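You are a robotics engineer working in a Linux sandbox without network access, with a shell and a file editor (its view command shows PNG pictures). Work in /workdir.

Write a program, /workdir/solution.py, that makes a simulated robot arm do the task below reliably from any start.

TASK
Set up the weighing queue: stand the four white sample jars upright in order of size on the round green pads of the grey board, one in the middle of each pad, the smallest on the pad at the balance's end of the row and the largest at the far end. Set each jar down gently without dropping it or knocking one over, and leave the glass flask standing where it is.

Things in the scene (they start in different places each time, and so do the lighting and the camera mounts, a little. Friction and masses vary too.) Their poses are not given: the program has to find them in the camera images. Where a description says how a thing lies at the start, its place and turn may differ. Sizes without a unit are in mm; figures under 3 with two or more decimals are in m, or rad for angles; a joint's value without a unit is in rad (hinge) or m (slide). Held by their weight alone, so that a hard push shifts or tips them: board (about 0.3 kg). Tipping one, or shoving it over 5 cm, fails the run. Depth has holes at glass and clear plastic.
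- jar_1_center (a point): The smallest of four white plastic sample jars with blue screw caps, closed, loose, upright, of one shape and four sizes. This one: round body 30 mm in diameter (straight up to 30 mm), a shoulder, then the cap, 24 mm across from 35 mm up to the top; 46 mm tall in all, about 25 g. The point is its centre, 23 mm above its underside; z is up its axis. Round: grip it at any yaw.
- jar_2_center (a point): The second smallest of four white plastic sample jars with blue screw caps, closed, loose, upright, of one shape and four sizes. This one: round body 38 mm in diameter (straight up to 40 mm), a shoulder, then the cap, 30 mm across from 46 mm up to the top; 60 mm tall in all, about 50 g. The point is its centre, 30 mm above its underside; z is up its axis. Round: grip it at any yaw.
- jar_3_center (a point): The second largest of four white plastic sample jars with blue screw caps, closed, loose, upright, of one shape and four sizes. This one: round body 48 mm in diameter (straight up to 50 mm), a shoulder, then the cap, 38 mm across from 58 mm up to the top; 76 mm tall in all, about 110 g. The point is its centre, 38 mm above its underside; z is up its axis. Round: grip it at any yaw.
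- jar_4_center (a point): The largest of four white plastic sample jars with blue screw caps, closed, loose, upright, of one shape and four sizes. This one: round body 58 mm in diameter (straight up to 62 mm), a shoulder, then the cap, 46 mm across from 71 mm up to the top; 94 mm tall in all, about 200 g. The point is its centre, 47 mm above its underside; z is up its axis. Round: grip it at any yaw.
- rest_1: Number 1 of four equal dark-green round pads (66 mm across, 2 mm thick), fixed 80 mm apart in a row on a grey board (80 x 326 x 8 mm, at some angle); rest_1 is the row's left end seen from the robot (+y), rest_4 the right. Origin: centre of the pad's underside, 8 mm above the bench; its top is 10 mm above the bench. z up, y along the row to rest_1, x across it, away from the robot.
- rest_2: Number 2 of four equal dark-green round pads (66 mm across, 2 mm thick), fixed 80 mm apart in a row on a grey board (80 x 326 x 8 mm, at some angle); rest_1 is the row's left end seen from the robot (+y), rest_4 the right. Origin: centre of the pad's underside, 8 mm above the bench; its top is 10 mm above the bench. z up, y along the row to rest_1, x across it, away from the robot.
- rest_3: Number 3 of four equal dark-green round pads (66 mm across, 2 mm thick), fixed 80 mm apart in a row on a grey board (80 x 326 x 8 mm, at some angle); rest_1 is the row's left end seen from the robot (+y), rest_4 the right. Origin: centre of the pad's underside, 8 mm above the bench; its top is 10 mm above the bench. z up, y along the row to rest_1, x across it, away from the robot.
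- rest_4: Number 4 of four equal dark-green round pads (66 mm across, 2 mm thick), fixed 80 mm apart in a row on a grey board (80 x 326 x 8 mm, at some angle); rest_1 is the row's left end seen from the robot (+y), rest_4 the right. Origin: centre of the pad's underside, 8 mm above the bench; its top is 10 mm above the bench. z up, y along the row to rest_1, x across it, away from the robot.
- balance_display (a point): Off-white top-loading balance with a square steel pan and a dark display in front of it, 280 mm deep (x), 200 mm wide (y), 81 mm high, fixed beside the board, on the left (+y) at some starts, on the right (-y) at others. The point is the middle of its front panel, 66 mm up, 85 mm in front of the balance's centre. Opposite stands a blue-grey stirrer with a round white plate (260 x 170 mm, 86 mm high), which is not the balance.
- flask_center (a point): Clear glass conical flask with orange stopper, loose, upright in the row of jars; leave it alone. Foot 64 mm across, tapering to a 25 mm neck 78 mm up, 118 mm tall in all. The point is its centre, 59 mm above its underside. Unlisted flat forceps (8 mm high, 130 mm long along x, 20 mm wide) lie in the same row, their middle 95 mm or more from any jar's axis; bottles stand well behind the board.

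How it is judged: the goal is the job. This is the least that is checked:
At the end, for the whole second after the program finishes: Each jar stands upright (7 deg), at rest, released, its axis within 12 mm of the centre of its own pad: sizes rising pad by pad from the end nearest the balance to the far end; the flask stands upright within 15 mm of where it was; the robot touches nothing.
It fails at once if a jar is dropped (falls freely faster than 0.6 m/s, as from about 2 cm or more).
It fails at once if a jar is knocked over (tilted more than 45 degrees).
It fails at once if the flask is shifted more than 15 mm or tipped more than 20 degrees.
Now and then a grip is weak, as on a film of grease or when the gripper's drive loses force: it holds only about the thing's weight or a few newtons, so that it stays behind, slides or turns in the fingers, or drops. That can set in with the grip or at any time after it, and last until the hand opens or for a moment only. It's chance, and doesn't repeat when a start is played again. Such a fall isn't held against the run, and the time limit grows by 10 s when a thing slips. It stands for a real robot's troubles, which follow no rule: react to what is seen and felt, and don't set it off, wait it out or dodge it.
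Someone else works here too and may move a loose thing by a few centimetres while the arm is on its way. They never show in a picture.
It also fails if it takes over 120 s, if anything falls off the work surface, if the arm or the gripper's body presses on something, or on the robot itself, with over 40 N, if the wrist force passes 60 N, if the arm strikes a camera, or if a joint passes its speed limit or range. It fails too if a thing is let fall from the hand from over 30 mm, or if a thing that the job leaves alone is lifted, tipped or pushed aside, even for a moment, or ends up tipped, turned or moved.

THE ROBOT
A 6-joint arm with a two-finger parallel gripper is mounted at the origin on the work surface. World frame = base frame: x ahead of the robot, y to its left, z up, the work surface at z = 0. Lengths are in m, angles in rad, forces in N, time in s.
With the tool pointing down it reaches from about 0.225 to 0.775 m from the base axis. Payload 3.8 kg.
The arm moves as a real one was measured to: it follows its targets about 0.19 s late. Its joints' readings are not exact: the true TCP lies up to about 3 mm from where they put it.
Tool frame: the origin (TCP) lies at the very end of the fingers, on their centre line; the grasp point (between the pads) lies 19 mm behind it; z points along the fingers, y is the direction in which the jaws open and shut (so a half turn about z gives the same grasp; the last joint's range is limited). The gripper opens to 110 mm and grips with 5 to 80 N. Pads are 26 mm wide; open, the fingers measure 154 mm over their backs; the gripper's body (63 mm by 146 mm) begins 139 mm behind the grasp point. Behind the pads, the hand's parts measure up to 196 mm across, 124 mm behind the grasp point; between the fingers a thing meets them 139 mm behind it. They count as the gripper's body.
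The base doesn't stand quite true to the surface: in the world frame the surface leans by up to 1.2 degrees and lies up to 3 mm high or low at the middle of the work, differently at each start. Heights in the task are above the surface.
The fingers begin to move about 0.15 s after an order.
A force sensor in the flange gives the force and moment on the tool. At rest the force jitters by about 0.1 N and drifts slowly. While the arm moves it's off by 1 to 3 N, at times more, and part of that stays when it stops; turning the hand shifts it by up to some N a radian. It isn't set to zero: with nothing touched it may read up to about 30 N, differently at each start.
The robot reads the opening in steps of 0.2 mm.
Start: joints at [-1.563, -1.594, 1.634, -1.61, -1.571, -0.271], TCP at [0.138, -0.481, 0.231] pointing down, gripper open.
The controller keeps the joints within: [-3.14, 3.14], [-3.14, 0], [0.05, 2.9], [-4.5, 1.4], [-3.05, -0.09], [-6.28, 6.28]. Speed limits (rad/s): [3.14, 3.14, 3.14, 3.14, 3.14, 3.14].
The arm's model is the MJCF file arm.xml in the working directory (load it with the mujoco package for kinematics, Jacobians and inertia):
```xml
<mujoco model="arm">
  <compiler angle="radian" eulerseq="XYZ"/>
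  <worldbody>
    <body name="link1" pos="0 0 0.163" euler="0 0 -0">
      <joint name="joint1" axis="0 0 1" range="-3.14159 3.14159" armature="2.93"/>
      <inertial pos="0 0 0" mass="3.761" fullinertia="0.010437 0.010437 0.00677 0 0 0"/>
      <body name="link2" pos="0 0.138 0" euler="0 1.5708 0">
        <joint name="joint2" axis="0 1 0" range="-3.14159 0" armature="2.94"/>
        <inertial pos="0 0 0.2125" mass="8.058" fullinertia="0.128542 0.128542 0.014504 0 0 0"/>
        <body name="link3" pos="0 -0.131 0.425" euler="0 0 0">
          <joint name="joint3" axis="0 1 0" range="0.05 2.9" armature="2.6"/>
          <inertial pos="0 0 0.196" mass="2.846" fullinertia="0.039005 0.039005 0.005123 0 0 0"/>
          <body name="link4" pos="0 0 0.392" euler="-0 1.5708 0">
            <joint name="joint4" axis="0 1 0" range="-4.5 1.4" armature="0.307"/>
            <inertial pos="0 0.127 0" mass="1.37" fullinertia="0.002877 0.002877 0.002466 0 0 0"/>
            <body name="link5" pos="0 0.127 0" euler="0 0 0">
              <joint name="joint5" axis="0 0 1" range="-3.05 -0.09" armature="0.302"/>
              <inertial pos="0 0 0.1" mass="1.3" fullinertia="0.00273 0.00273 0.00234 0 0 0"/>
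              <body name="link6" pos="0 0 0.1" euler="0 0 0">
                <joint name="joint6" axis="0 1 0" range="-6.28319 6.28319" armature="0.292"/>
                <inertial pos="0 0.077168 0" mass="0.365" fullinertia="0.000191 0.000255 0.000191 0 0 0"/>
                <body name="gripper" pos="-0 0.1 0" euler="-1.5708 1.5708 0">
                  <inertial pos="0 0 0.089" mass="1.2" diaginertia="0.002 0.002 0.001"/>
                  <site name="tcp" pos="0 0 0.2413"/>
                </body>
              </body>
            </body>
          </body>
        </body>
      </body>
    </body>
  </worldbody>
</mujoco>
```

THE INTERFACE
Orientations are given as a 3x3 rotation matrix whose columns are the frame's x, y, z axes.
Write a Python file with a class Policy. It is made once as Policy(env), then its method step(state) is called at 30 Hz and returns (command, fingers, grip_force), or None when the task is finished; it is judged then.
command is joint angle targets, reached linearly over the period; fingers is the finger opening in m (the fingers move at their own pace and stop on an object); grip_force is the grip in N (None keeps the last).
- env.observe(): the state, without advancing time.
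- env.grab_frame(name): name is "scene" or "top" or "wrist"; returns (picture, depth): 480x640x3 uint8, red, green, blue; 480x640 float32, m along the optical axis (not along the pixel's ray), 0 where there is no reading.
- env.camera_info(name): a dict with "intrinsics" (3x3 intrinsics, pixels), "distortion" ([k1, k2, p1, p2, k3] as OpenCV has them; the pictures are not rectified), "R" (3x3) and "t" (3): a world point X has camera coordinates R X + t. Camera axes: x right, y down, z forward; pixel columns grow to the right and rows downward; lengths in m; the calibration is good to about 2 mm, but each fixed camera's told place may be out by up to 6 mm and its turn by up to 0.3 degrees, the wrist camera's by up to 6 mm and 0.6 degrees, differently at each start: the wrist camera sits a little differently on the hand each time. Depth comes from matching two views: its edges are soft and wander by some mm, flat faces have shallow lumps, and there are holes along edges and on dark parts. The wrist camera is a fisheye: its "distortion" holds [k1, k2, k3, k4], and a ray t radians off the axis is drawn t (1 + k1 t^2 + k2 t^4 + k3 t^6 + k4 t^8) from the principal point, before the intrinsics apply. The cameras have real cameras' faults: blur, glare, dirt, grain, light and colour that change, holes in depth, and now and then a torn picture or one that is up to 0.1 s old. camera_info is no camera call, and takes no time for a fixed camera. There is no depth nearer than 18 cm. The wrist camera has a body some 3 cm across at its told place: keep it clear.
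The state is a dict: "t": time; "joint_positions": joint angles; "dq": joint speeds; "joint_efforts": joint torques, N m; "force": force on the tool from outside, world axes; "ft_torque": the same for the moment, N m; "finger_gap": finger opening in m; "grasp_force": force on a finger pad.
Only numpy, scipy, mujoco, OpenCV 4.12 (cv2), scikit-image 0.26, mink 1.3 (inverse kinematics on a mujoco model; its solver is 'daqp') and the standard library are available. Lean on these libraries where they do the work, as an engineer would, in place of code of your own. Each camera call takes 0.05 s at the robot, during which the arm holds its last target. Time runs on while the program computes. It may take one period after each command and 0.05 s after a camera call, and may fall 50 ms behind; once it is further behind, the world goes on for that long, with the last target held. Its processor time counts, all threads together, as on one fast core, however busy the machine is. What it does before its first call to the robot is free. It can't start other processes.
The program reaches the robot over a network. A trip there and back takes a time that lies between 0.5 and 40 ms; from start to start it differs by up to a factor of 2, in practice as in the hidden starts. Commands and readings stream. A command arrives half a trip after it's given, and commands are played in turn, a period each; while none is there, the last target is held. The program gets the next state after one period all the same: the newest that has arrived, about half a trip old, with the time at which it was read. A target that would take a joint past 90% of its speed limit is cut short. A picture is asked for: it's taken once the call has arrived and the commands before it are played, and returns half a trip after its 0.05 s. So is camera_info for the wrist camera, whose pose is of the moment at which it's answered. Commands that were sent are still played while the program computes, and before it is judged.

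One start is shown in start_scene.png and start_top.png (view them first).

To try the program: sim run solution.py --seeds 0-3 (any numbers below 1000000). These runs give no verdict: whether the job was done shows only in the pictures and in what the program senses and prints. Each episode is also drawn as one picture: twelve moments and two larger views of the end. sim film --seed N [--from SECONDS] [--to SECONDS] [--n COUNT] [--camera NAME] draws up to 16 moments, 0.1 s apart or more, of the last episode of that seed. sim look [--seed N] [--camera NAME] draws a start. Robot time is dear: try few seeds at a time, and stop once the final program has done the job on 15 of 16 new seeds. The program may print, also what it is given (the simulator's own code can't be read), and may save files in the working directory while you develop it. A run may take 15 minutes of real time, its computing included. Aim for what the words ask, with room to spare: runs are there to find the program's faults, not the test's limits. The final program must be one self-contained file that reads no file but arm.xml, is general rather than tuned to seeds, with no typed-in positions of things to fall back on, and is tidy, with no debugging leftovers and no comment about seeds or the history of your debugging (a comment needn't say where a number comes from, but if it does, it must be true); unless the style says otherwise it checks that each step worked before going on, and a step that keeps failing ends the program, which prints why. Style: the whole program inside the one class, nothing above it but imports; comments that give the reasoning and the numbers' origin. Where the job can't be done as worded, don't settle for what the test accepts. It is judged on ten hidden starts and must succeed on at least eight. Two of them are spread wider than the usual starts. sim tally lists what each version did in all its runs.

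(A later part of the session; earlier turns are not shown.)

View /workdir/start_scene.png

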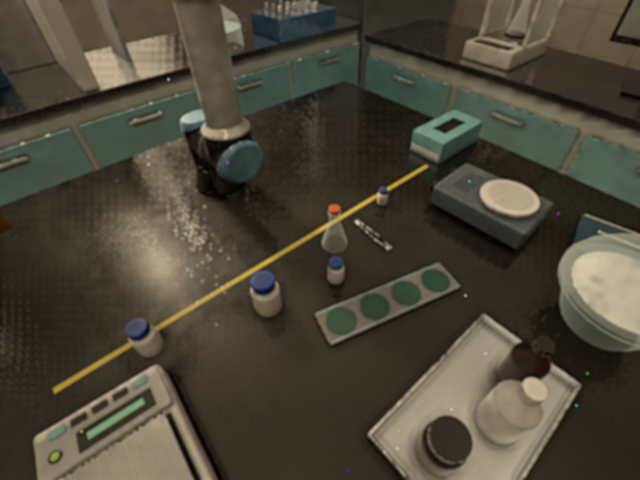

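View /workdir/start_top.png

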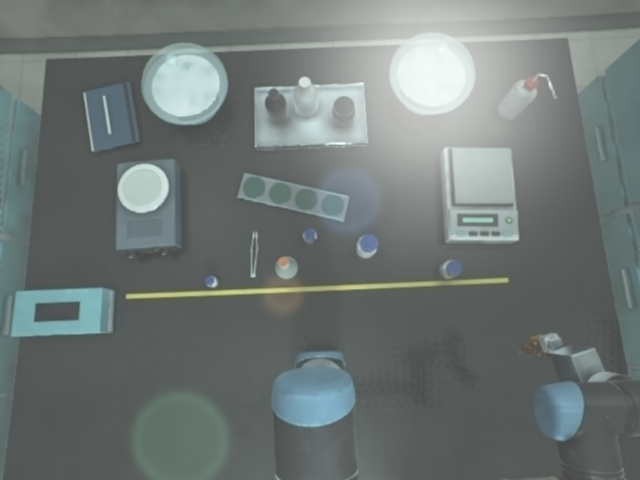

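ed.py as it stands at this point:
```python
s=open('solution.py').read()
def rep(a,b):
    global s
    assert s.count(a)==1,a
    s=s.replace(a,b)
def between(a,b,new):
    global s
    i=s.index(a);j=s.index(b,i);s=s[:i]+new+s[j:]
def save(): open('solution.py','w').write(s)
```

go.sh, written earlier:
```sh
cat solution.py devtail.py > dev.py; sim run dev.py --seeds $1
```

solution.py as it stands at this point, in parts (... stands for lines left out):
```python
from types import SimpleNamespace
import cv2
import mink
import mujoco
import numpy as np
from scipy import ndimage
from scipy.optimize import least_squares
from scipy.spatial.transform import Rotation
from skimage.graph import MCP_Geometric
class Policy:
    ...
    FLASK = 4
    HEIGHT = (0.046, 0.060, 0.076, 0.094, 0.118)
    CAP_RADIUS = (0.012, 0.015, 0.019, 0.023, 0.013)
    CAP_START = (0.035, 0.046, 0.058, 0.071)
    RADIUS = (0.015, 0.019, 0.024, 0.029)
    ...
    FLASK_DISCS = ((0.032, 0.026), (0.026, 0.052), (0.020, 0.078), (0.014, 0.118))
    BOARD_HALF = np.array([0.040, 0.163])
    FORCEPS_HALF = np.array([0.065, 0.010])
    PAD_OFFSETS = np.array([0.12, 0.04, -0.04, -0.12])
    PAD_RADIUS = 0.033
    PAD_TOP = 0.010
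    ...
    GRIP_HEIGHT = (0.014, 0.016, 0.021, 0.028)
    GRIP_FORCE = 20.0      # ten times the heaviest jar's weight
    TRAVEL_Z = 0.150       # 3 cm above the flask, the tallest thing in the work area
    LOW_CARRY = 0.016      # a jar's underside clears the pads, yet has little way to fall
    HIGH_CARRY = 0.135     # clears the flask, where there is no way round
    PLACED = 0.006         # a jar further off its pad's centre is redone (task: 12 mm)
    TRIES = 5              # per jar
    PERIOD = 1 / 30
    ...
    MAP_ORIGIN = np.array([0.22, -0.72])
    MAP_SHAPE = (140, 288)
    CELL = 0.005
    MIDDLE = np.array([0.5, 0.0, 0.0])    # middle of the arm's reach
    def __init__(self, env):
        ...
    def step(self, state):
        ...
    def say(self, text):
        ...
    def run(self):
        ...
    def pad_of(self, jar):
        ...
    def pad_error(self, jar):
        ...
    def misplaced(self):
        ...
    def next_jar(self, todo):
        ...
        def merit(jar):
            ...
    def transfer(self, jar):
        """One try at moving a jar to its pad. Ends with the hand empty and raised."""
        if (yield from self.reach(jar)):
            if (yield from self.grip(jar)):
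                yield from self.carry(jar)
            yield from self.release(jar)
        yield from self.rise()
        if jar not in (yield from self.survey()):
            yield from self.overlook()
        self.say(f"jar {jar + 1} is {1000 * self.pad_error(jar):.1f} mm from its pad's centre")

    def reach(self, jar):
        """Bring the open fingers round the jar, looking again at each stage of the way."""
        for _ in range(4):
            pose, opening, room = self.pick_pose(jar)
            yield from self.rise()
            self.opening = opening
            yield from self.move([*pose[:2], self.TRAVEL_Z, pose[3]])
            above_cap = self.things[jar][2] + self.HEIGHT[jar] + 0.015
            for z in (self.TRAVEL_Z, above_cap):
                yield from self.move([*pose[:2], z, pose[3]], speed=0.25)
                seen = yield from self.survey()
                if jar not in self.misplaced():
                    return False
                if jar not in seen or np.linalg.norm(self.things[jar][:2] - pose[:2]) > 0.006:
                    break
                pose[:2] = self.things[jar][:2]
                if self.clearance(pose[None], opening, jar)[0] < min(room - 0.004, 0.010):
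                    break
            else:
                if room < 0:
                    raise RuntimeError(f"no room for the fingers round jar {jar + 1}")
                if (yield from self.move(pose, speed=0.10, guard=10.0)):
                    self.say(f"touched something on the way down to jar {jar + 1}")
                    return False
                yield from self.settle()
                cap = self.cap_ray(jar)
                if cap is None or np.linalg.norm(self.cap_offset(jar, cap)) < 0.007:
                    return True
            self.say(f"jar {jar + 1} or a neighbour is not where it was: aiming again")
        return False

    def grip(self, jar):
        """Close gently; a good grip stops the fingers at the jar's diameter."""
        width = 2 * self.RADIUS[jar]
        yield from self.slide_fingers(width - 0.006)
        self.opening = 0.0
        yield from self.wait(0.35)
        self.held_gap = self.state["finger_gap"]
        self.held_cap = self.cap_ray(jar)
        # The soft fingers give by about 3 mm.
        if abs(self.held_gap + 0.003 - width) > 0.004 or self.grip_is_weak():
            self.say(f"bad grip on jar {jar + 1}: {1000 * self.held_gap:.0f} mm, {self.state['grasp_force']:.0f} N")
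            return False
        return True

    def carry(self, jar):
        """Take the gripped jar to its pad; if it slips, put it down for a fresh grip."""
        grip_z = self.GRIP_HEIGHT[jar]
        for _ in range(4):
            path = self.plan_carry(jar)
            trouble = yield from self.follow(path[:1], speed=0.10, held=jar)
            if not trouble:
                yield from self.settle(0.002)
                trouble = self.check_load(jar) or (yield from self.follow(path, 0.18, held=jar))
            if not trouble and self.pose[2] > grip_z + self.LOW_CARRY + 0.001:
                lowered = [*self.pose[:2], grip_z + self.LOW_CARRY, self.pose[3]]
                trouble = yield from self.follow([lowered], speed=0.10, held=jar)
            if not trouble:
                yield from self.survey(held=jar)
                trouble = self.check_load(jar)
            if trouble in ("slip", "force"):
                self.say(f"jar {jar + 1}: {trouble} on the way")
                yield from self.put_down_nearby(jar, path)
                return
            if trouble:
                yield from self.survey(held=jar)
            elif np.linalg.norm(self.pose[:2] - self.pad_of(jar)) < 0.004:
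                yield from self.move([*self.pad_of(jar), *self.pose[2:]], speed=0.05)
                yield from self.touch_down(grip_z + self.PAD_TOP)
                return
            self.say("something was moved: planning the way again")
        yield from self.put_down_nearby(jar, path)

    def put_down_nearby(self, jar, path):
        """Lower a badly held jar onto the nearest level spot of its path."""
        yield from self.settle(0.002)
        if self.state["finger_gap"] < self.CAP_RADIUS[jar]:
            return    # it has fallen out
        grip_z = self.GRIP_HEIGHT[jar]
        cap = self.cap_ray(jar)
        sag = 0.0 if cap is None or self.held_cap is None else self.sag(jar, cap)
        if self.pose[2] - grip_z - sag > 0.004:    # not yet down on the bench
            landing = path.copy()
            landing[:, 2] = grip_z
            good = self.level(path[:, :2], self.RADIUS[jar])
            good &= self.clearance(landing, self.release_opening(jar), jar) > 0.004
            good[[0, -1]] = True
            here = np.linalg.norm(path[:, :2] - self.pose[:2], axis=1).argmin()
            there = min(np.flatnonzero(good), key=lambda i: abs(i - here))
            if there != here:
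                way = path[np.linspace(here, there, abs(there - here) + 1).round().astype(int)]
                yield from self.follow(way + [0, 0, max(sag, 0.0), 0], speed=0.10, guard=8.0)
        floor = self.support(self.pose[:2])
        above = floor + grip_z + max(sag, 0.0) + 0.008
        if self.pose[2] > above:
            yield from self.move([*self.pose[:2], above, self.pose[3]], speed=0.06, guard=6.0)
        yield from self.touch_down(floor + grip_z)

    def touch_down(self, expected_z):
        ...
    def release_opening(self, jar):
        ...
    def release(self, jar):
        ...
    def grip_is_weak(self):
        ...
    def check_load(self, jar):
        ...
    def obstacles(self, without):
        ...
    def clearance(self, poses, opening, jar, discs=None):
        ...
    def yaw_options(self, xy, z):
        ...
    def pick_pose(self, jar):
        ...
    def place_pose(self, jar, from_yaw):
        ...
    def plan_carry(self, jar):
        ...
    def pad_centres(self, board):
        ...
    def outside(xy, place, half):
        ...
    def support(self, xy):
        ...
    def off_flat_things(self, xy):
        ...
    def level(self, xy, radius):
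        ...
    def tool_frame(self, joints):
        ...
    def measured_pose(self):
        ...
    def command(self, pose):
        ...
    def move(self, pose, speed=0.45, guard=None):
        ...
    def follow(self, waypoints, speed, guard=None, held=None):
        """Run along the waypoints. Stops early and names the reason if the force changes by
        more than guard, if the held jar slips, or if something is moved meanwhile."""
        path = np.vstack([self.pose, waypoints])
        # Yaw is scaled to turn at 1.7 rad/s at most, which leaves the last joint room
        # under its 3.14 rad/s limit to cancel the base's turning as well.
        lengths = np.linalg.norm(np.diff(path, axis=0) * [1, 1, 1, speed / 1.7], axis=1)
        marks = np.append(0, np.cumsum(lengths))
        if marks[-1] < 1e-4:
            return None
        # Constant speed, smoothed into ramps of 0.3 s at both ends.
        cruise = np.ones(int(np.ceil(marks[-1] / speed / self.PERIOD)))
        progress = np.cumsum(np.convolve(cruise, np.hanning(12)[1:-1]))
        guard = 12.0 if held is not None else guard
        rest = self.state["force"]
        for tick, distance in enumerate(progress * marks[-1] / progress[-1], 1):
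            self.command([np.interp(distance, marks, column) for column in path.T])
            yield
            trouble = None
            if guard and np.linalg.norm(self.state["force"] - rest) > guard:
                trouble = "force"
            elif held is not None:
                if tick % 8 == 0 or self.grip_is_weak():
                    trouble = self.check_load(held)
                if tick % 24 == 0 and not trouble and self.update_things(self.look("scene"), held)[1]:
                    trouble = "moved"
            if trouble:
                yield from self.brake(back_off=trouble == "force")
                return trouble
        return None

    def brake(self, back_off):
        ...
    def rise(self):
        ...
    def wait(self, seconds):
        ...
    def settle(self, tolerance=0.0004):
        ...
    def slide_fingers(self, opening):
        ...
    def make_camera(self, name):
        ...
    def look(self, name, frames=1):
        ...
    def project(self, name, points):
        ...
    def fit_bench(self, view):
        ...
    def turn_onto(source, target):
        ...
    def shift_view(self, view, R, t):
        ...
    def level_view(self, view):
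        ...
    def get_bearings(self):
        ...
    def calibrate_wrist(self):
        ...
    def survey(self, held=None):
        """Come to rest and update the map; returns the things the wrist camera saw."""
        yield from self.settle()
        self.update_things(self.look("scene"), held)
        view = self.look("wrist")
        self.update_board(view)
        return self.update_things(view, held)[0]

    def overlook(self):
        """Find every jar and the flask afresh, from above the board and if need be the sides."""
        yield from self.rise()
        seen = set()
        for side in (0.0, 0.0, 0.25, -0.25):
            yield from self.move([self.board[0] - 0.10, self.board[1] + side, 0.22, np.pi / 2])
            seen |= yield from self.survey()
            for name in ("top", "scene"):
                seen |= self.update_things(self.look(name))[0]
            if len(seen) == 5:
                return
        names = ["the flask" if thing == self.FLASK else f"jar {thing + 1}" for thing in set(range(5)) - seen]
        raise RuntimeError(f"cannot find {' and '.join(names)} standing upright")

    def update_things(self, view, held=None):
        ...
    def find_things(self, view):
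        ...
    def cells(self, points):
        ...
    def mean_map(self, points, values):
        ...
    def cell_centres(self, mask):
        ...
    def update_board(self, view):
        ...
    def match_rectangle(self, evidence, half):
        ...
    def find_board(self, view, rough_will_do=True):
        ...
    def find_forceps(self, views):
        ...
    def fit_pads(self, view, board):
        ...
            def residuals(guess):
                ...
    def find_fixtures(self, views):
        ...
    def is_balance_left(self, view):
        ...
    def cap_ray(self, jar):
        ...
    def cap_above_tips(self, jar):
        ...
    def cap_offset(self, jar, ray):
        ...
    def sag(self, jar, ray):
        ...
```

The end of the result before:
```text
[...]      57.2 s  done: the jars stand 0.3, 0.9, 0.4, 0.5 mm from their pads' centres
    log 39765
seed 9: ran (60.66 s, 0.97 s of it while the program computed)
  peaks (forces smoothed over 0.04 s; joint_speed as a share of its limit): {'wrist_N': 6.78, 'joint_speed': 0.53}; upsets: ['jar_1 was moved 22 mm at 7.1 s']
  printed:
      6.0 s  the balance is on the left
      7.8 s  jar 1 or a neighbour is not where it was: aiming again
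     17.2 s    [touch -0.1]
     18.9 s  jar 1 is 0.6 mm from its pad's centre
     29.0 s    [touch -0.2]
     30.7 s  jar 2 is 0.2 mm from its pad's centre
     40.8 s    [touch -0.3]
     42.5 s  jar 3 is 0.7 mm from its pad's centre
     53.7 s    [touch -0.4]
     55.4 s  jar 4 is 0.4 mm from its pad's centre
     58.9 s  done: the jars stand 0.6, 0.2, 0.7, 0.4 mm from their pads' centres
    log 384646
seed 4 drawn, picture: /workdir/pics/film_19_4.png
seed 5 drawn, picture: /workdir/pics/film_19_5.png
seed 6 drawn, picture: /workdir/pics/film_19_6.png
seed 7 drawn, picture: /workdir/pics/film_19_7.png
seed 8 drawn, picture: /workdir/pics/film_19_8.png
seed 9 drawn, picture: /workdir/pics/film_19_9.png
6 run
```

```bash
cd /workdir; cat > tr.py <<'E'
import pickle,sys,numpy as np
np.set_printoptions(precision=1,suppress=True,linewidth=250)
d=pickle.load(open(f'data/r{sys.argv[1]}.pkl','rb'));a,b=map(float,sys.argv[2:4])
for s,p,m,o in d['log']:
    if a<s['t']<b:print('%.2f'%s['t'],p[:3]*1e3,m[:3]*1e3,s['force'],'%.1f %.1f'%(s['finger_gap']*1e3,s['grasp_force']))
for t,j,r,im in d['caps']:
    if a-3<t<b: print(round(t,2),j,None if r is None else r*1e3)
E
python tr.py 883807 14.0 15.4; python - <<'E'
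import pickle,cv2,numpy as np
r=[]
for n in '883807 163596 375131 199737 39765 384646'.split():
    f=pickle.load(open(f'/workdir/data/r{n}.pkl','rb'))['fin']
    r.append(np.hstack([cv2.resize(f['wrist'][130:260,220:420,::-1],None,fx=2.4,fy=2.4,interpolation=2),cv2.resize(f['scene'][225:355,270:470,::-1],None,fx=2.4,fy=2.4,interpolation=2)]))
cv2.imwrite('/workdir/v.png',np.vstack([np.hstack(r[i:i+2]) for i in(0,2,4)]))
E
```

View /workdir/v.png

```text
14.03 [ 618.9 -112.3   44. ] [ 615.  -112.4   43.8] [-3.   2.2 -4.3] 55.8 20.0
14.06 [ 618.9 -112.3   44. ] [ 616.  -112.4   43.8] [-3.1  2.3 -4.6] 55.8 20.0
14.09 [ 618.9 -112.3   44. ] [ 616.8 -112.4   43.8] [-2.3  2.3 -4.5] 55.8 20.0
14.12 [ 618.9 -112.3   44. ] [ 617.3 -112.3   43.8] [-3.1  2.4 -4.6] 55.8 20.0
14.16 [ 618.9 -112.3   44. ] [ 617.7 -112.3   43.8] [-2.5  2.2 -4.5] 55.8 20.0
14.19 [ 618.9 -112.3   44. ] [ 618.  -112.3   43.8] [-2.6  2.3 -4.4] 55.8 20.0
14.22 [ 618.9 -112.3   44. ] [ 618.3 -112.3   43.8] [-2.7  2.2 -4.6] 55.8 20.0
14.26 [ 618.9 -112.3   44. ] [ 618.4 -112.2   43.8] [-2.9  2.5 -4.4] 55.8 20.0
14.29 [ 618.9 -112.3   44. ] [ 618.5 -112.3   43.8] [-3.   2.  -4.9] 55.8 20.0
14.32 [ 618.9 -112.3   44. ] [ 618.6 -112.2   43.8] [-3.1  2.1 -4.8] 55.8 20.0
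14.56 [ 618.9 -112.3   43.8] [ 618.8 -112.2   43.8] [-2.9  2.4 -4.5] 55.8 20.0
14.59 [ 618.9 -112.3   43.6] [ 618.8 -112.2   43.8] [-3.2  2.2 -4.8] 55.8 20.0
14.62 [ 618.9 -112.3   43.4] [ 618.8 -112.2   43.8] [-3.   2.2 -4.5] 55.8 20.0
14.66 [ 618.9 -112.3   43.2] [ 618.8 -112.2   43.8] [-3.   2.2 -4.3] 55.3 20.5
14.69 [ 618.9 -112.3   43. ] [ 618.8 -112.2   43.8] [-3.1  2.3 -4. ] 55.8 13.5
14.72 [ 618.9 -112.3   43.9] [ 618.8 -112.2   43.7] [-4.4  2.4 -2.4] 55.2 20.8
14.76 [ 618.9 -112.3   43.9] [ 618.9 -112.3   43.7] [-3.4  2.2 -1.3] 55.2 20.0
14.79 [ 618.9 -112.3   43.9] [ 618.9 -112.3   43.7] [-3.8  2.7 -0.5] 55.2 20.0
14.82 [ 618.9 -112.3   43.9] [ 619.  -112.3   43.7] [-3.5  2.4 -0.4] 55.2 20.0
14.86 [ 618.9 -112.3   43.9] [ 619.  -112.3   43.7] [-3.6  2.4 -1.5] 55.2 20.0
14.89 [ 618.9 -112.3   43.9] [ 618.9 -112.3   43.7] [-3.1  2.  -2.7] 55.2 20.0
14.93 [ 618.9 -112.3   43.9] [ 619.  -112.3   43.7] [-2.8  2.2 -3.2] 55.2 20.0
14.96 [ 618.9 -112.3   43.9] [ 618.9 -112.3   43.8] [-2.9  1.9 -3.3] 55.2 20.0
14.99 [ 618.9 -112.3   43.9] [ 618.9 -112.2   43.7] [-2.9  2.3 -3.6] 55.2 20.0
15.03 [ 618.9 -112.3   43.9] [ 618.9 -112.3   43.8] [-2.6  1.8 -3.7] 55.2 20.0
15.06 [ 618.9 -112.3   43.9] [ 618.9 -112.3   43.8] [-3.1  2.2 -3.6] 56.2 7.4
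15.09 [ 618.9 -112.3   43.9] [ 618.9 -112.3   43.8] [-3.   1.7 -3.2] 57.6 0.9
15.12 [ 618.9 -112.3   43.9] [ 618.9 -112.2   43.8] [-3.   2.2 -2.7] 59.3 0.0
15.16 [ 618.9 -112.3   43.9] [ 619.  -112.3   43.9] [-3.   2.  -3.1] 61.0 0.0
15.19 [ 618.9 -112.3   43.9] [ 619.  -112.3   43.9] [-2.8  1.9 -3. ] 62.8 0.0
15.22 [ 618.9 -112.3   43.9] [ 619.  -112.3   43.9] [-3.2  2.2 -2.8] 64.8 0.0
15.26 [ 618.9 -112.3   43.9] [ 618.9 -112.3   43.9] [-2.7  2.  -2.9] 66.6 0.0
15.29 [ 618.9 -112.3   43.9] [ 618.9 -112.2   43.9] [-3.1  2.2 -2.9] 68.4 0.0
15.32 [ 618.9 -112.3   43.9] [ 618.9 -112.2   43.9] [-3.2  2.1 -2.8] 70.4 0.0
15.36 [ 618.9 -112.3   43.9] [ 619.  -112.3   43.9] [-3.   2.1 -2.9] 72.2 0.0
15.39 [ 618.9 -112.3   44. ] [ 618.9 -112.3   43.9] [-2.6  2.  -2.5] 74.2 0.0
11.91 3 [424.5  -6.2 905.4]
12.25 3 [424.5  -6.2 905.4]
12.65 3 [424.3  -6.5 905.5]
12.98 3 [424.6  -5.9 905.4]
13.32 3 [425.5  -5.5 904.9]
13.65 3 [427.2  -5.3 904.1]
14.32 3 [426.6  -5.4 904.4]
```

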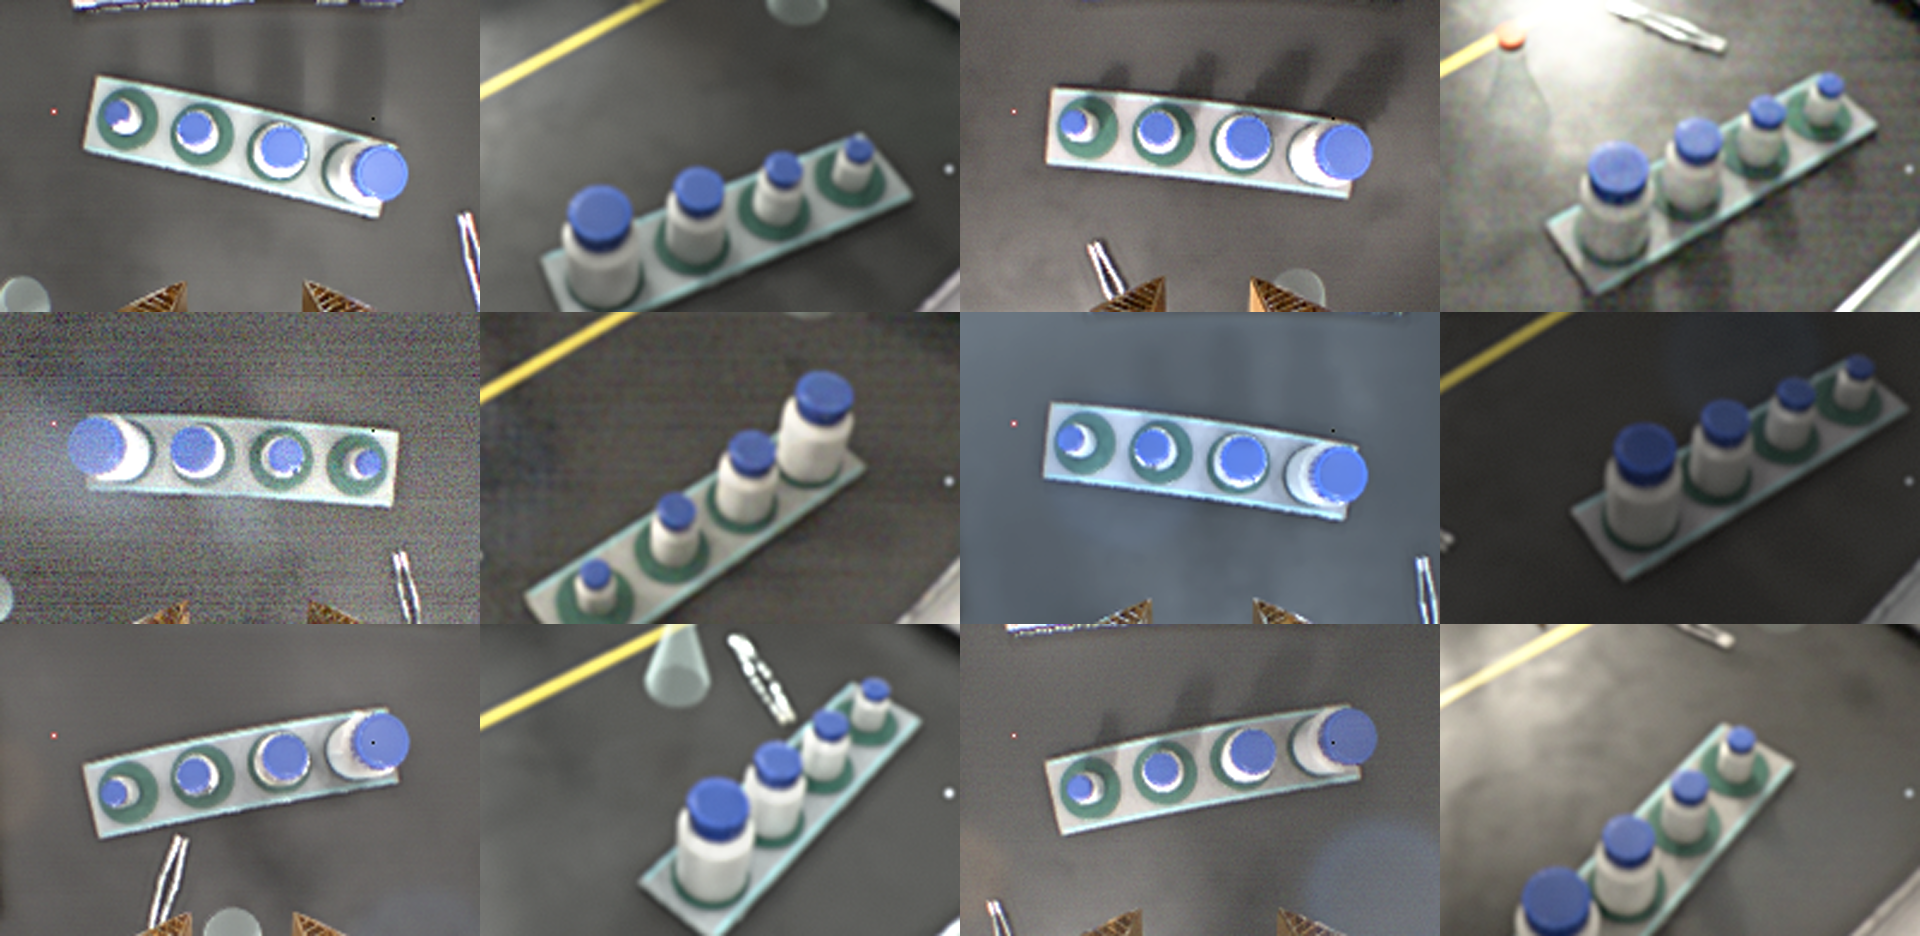

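```bash
cd /workdir; python - <<'E'
from ed import *
between("    def reach(self, jar):","    def put_down_nearby(",'''    def reach(self, jar):
        """Bring the open fingers round the jar. Someone may move things meanwhile, so look
        from above, again just over the cap, and once more before closing."""
        for _ in range(4):
            pose, opening, room = self.pick_pose(jar)
            yield from self.rise()
            self.opening = opening
            yield from self.move([*pose[:2], self.TRAVEL_Z, pose[3]])
            if not (yield from self.spot(jar)) or jar not in self.misplaced():
                return False
            if self.aim_holds(jar, pose, room):
                if room < 0:
                    raise RuntimeError(f"no room for the fingers round jar {jar + 1}")
                x, y, base = self.things[jar]
                yield from self.move([x, y, self.TRAVEL_Z, pose[3]])
                yield from self.move([x, y, base + self.HEIGHT[jar] + 0.015, pose[3]], speed=0.25)
                yield from self.survey()
                pose[:2] = x, y
            if self.aim_holds(jar, pose, room):
                pose[:2] = self.things[jar][:2]
                if (yield from self.move(pose, speed=0.10, guard=8.0)):
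                    self.say(f"touched something on the way down to jar {jar + 1}")
                    return False
                yield from self.settle()
                cap = self.cap_ray(jar)
                # By colour the cap reads some 4 mm off; a pad is 13 mm to each side.
                if cap is None or np.linalg.norm(self.cap_offset(jar, cap)) < 0.010:
                    return True
            self.say(f"jar {jar + 1} or a neighbour is not where it was: aiming again")
        return False

    def aim_holds(self, jar, pose, room):
        """Whether the jar is still at a planned pick pose, with the room that was planned."""
        now = np.array([[*self.things[jar][:2], *pose[2:]]])
        return (np.linalg.norm(now[0] - pose) < 0.008
                and self.clearance(now, self.opening, jar)[0] > min(room - 0.004, 0.010))

    def grip(self, jar):
        """Close gently. The soft fingers give 3 to 4 mm; aiming only 8 mm inside the jar
        yields the full force, and they cannot snap shut and flick a jar that slips."""
        width = 2 * self.RADIUS[jar]
        yield from self.slide_fingers(width - 0.008)
        yield from self.wait(0.35)
        self.held_gap = self.state["finger_gap"]
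        self.held_cap = self.cap_ray(jar)
        if abs(self.held_gap + 0.003 - width) > 0.004 or self.grip_is_weak():
            self.say(f"bad grip on jar {jar + 1}: {1000 * self.held_gap:.0f} mm, {self.state['grasp_force']:.0f} N")
            return False
        return True

    def carry(self, jar):
        """Take the gripped jar to its pad; if it slips, put it down for a fresh grip."""
        for _ in range(4):
            path = self.plan_carry(jar)
            trouble = yield from self.travel(jar, path)
            if trouble in ("slip", "force"):
                self.say(f"jar {jar + 1}: {trouble} on the way, putting it down")
                break
            yield from self.survey(held=jar)
            if not trouble and np.linalg.norm(self.pose[:2] - self.pad_of(jar)) < 0.002:
                yield from self.touch_down(self.PAD_TOP + self.GRIP_HEIGHT[jar])
                return
            self.say("something was moved: planning the way again")
        yield from self.put_down_nearby(jar, path)

    def travel(self, jar, path):
        """Lift, follow the path, and end just above the pad; returns the trouble, if any."""
        above_pad = [*path[-1, :2], self.GRIP_HEIGHT[jar] + self.LOW_CARRY, path[-1, 3]]
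        for leg in (path[:1], path, [above_pad]):
            trouble = yield from self.follow(leg, self.CARRY_SPEED, guard=10.0, held=jar)
            if trouble:
                return trouble
            yield from self.settle(0.002)
        return self.check_load(jar)

''')
rep('''        if self.state["finger_gap"] < self.CAP_RADIUS[jar]:
            return    # it has fallen out
''','''        if self.state["finger_gap"] < self.opening + 0.001 and self.state["grasp_force"] < 0.5:
            return    # it is no longer between the pads
''')
rep("    PLACED =","    CARRY_SPEED = 0.11     # with the 0.19 s lag, the hand stops within 2 cm of a slip\n    PLACED =")
rep("        guard = 12.0 if held is not None else guard\n","")
rep('''            trouble = None
            if guard and''','''            # The sensor's zero wanders with motion and turning; a collision is sudden.
            rest = rest + 0.04 * (self.state["force"] - rest)
            trouble = None
            if guard and''')
rep("tick % 8 == 0","tick % 10 == 0");rep("tick % 24 == 0","tick % 20 == 0")
rep("    def overlook(self):",'''    def spot(self, jar):
        """Measure the jar below the raised hand, stepping aside if a hole in depth hides it."""
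        start = self.pose.copy()
        sideways = np.array([np.cos(start[3]), np.sin(start[3]), 0, 0])
        for offset in (0.0, 0.03, -0.03):
            yield from self.move(start + offset * sideways)
            if jar in (yield from self.survey()):
                return True
        return False

    def overlook(self):''')
rep("if jar not in (yield from self.survey()):\n            yield from self.overlook()","if not (yield from self.spot(jar)):\n            yield from self.overlook()")
rep("""        if marks[-1] < 1e-4:
            return None""","""        if marks[-1] < 0.0001:
            return None""")
save()
E
sh go.sh 10-15
```

```text
seed 10: ran (78.07 s, 1.0 s of it while the program computed)
  peaks (forces smoothed over 0.04 s; joint_speed as a share of its limit): {'wrist_N': 5.37, 'joint_speed': 0.56}
  printed:
      5.8 s  the balance is on the right
     17.1 s    [touch -0.1]
     18.9 s  jar 3 is 0.5 mm from its pad's centre
     30.6 s    [touch 0.6]
     32.4 s  jar 1 is 0.5 mm from its pad's centre
     40.9 s    [brake F 15.4 gap 55.6 z 44]
     41.0 s  jar 4: slip on the way, putting it down
     43.3 s    [touch 6.5]
     45.0 s  jar 4 is 216.8 mm from its pad's centre
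     55.8 s    [touch -0.2]
     57.5 s  jar 4 is 0.4 mm from its pad's centre
     60.7 s  the board has moved 6 mm
     72.7 s    [touch 0.8]
     74.4 s  the board has moved 6 mm
     74.4 s  jar 2 is 5.7 mm from its pad's centre
     76.3 s  done: the jars stand 0.3, 5.7, 0.6, 0.8 mm from their pads' centres
    log 278365
seed 11: ran (65.02 s, 0.75 s of it while the program computed)
  peaks (forces smoothed over 0.04 s; joint_speed as a share of its limit): {'wrist_N': 6.11, 'joint_speed': 0.53}
  printed:
      5.8 s  the balance is on the left
     16.3 s    [touch -0.0]
     18.1 s  jar 2 is 0.2 mm from its pad's centre
     28.9 s    [touch -0.0]
     30.7 s  jar 1 is 0.5 mm from its pad's centre
     43.2 s    [touch 0.7]
     44.9 s  jar 3 is 0.4 mm from its pad's centre
     59.6 s    [touch 0.8]
     61.3 s  jar 4 is 0.4 mm from its pad's centre
     63.3 s  done: the jars stand 0.5, 0.2, 0.4, 0.4 mm from their pads' centres
    log 559220
seed 12: ran (88.33 s, 1.93 s of it while the program computed)
  peaks (forces smoothed over 0.04 s; joint_speed as a share of its limit): {'wrist_N': 6.03, 'joint_speed': 0.53}
  printed:
      6.0 s  the balance is on the left
     18.2 s    [touch 0.4]
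     19.9 s  jar 4 is 0.5 mm from its pad's centre
     25.3 s  bad grip on jar 2: 37 mm, 3 N
     27.1 s  jar 2 is 260.2 mm from its pad's centre
     31.9 s  bad grip on jar 2: 35 mm, 14 N
     33.8 s  jar 2 is 260.4 mm from its pad's centre
     38.4 s  bad grip on jar 2: 37 mm, 3 N
     40.3 s  jar 2 is 260.3 mm from its pad's centre
     51.3 s    [touch -0.5]
     53.0 s  jar 2 is 0.8 mm from its pad's centre
     65.0 s    [touch -0.6]
     66.8 s  jar 1 is 1.1 mm from its pad's centre
     82.9 s    [touch -0.8]
     84.6 s  jar 3 is 0.8 mm from its pad's centre
     86.6 s  done: the jars stand 1.1, 0.8, 0.8, 0.5 mm from their pads' centres
    log 307513
seed 13: ran (63.63 s, 1.02 s of it while the program computed)
  peaks (forces smoothed over 0.04 s; joint_speed as a share of its limit): {'wrist_N': 6.78, 'joint_speed': 0.53}; upsets: ['jar_1 was moved 32 mm at 1.6 s']
  printed:
      6.1 s  the balance is on the right
     17.1 s    [touch 0.1]
     18.8 s  jar 4 is 0.5 mm from its pad's centre
     28.9 s    [touch 0.0]
     30.6 s  jar 2 is 1.0 mm from its pad's centre
     43.3 s    [touch -0.3]
     45.0 s  jar 1 is 0.6 mm from its pad's centre
     58.2 s    [touch -0.5]
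     60.0 s  jar 3 is 0.5 mm from its pad's centre
     61.9 s  done: the jars stand 0.6, 1.0, 0.5, 0.5 mm from their pads' centres
    log 227531
seed 14: ran (70.17 s, 0.86 s of it while the program computed)
  peaks (forces smoothed over 0.04 s; joint_speed as a share of its limit): {'wrist_N': 6.72, 'joint_speed': 0.56}
  printed:
      6.0 s  the balance is on the left
     20.2 s    [touch -0.2]
     21.9 s  jar 4 is 0.3 mm from its pad's centre
     32.7 s    [touch -0.4]
     34.4 s  jar 2 is 0.2 mm from its pad's centre
     47.3 s    [touch 0.4]
     49.0 s  jar 3 is 0.2 mm from its pad's centre
     63.1 s    [touch -0.8]
     64.8 s  jar 1 is 0.5 mm from its pad's centre
     68.4 s  done: the jars stand 0.5, 0.2, 0.2, 0.3 mm from their pads' centres
    log 482780
seed 15: ran (68.71 s, 1.02 s of it while the program computed)
  peaks (forces smoothed over 0.04 s; joint_speed as a share of its limit): {'wrist_N': 5.45, 'joint_speed': 0.53}
  printed:
      6.0 s  the balance is on the right
     12.4 s  bad grip on jar 4: 57 mm, 6 N
     14.2 s  jar 4 is 120.8 mm from its pad's centre
     23.0 s    [touch 0.1]
     24.7 s  jar 4 is 0.5 mm from its pad's centre
     36.6 s    [touch -0.2]
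     38.4 s  jar 1 is 0.6 mm from its pad's centre
     49.7 s    [touch -0.3]
     51.4 s  jar 3 is 0.5 mm from its pad's centre
     63.3 s    [touch 0.6]
     65.0 s  jar 2 is 0.4 mm from its pad's centre
     67.0 s  done: the jars stand 0.6, 0.4, 0.5, 0.5 mm from their pads' centres
    log 175838
seed 10 drawn, picture: /workdir/pics/film_25_10.png
seed 11 drawn, picture: /workdir/pics/film_25_11.png
seed 12 drawn, picture: /workdir/pics/film_25_12.png
seed 13 drawn, picture: /workdir/pics/film_25_13.png
seed 14 drawn, picture: /workdir/pics/film_25_14.png
seed 15 drawn, picture: /workdir/pics/film_25_15.png
6 run
```

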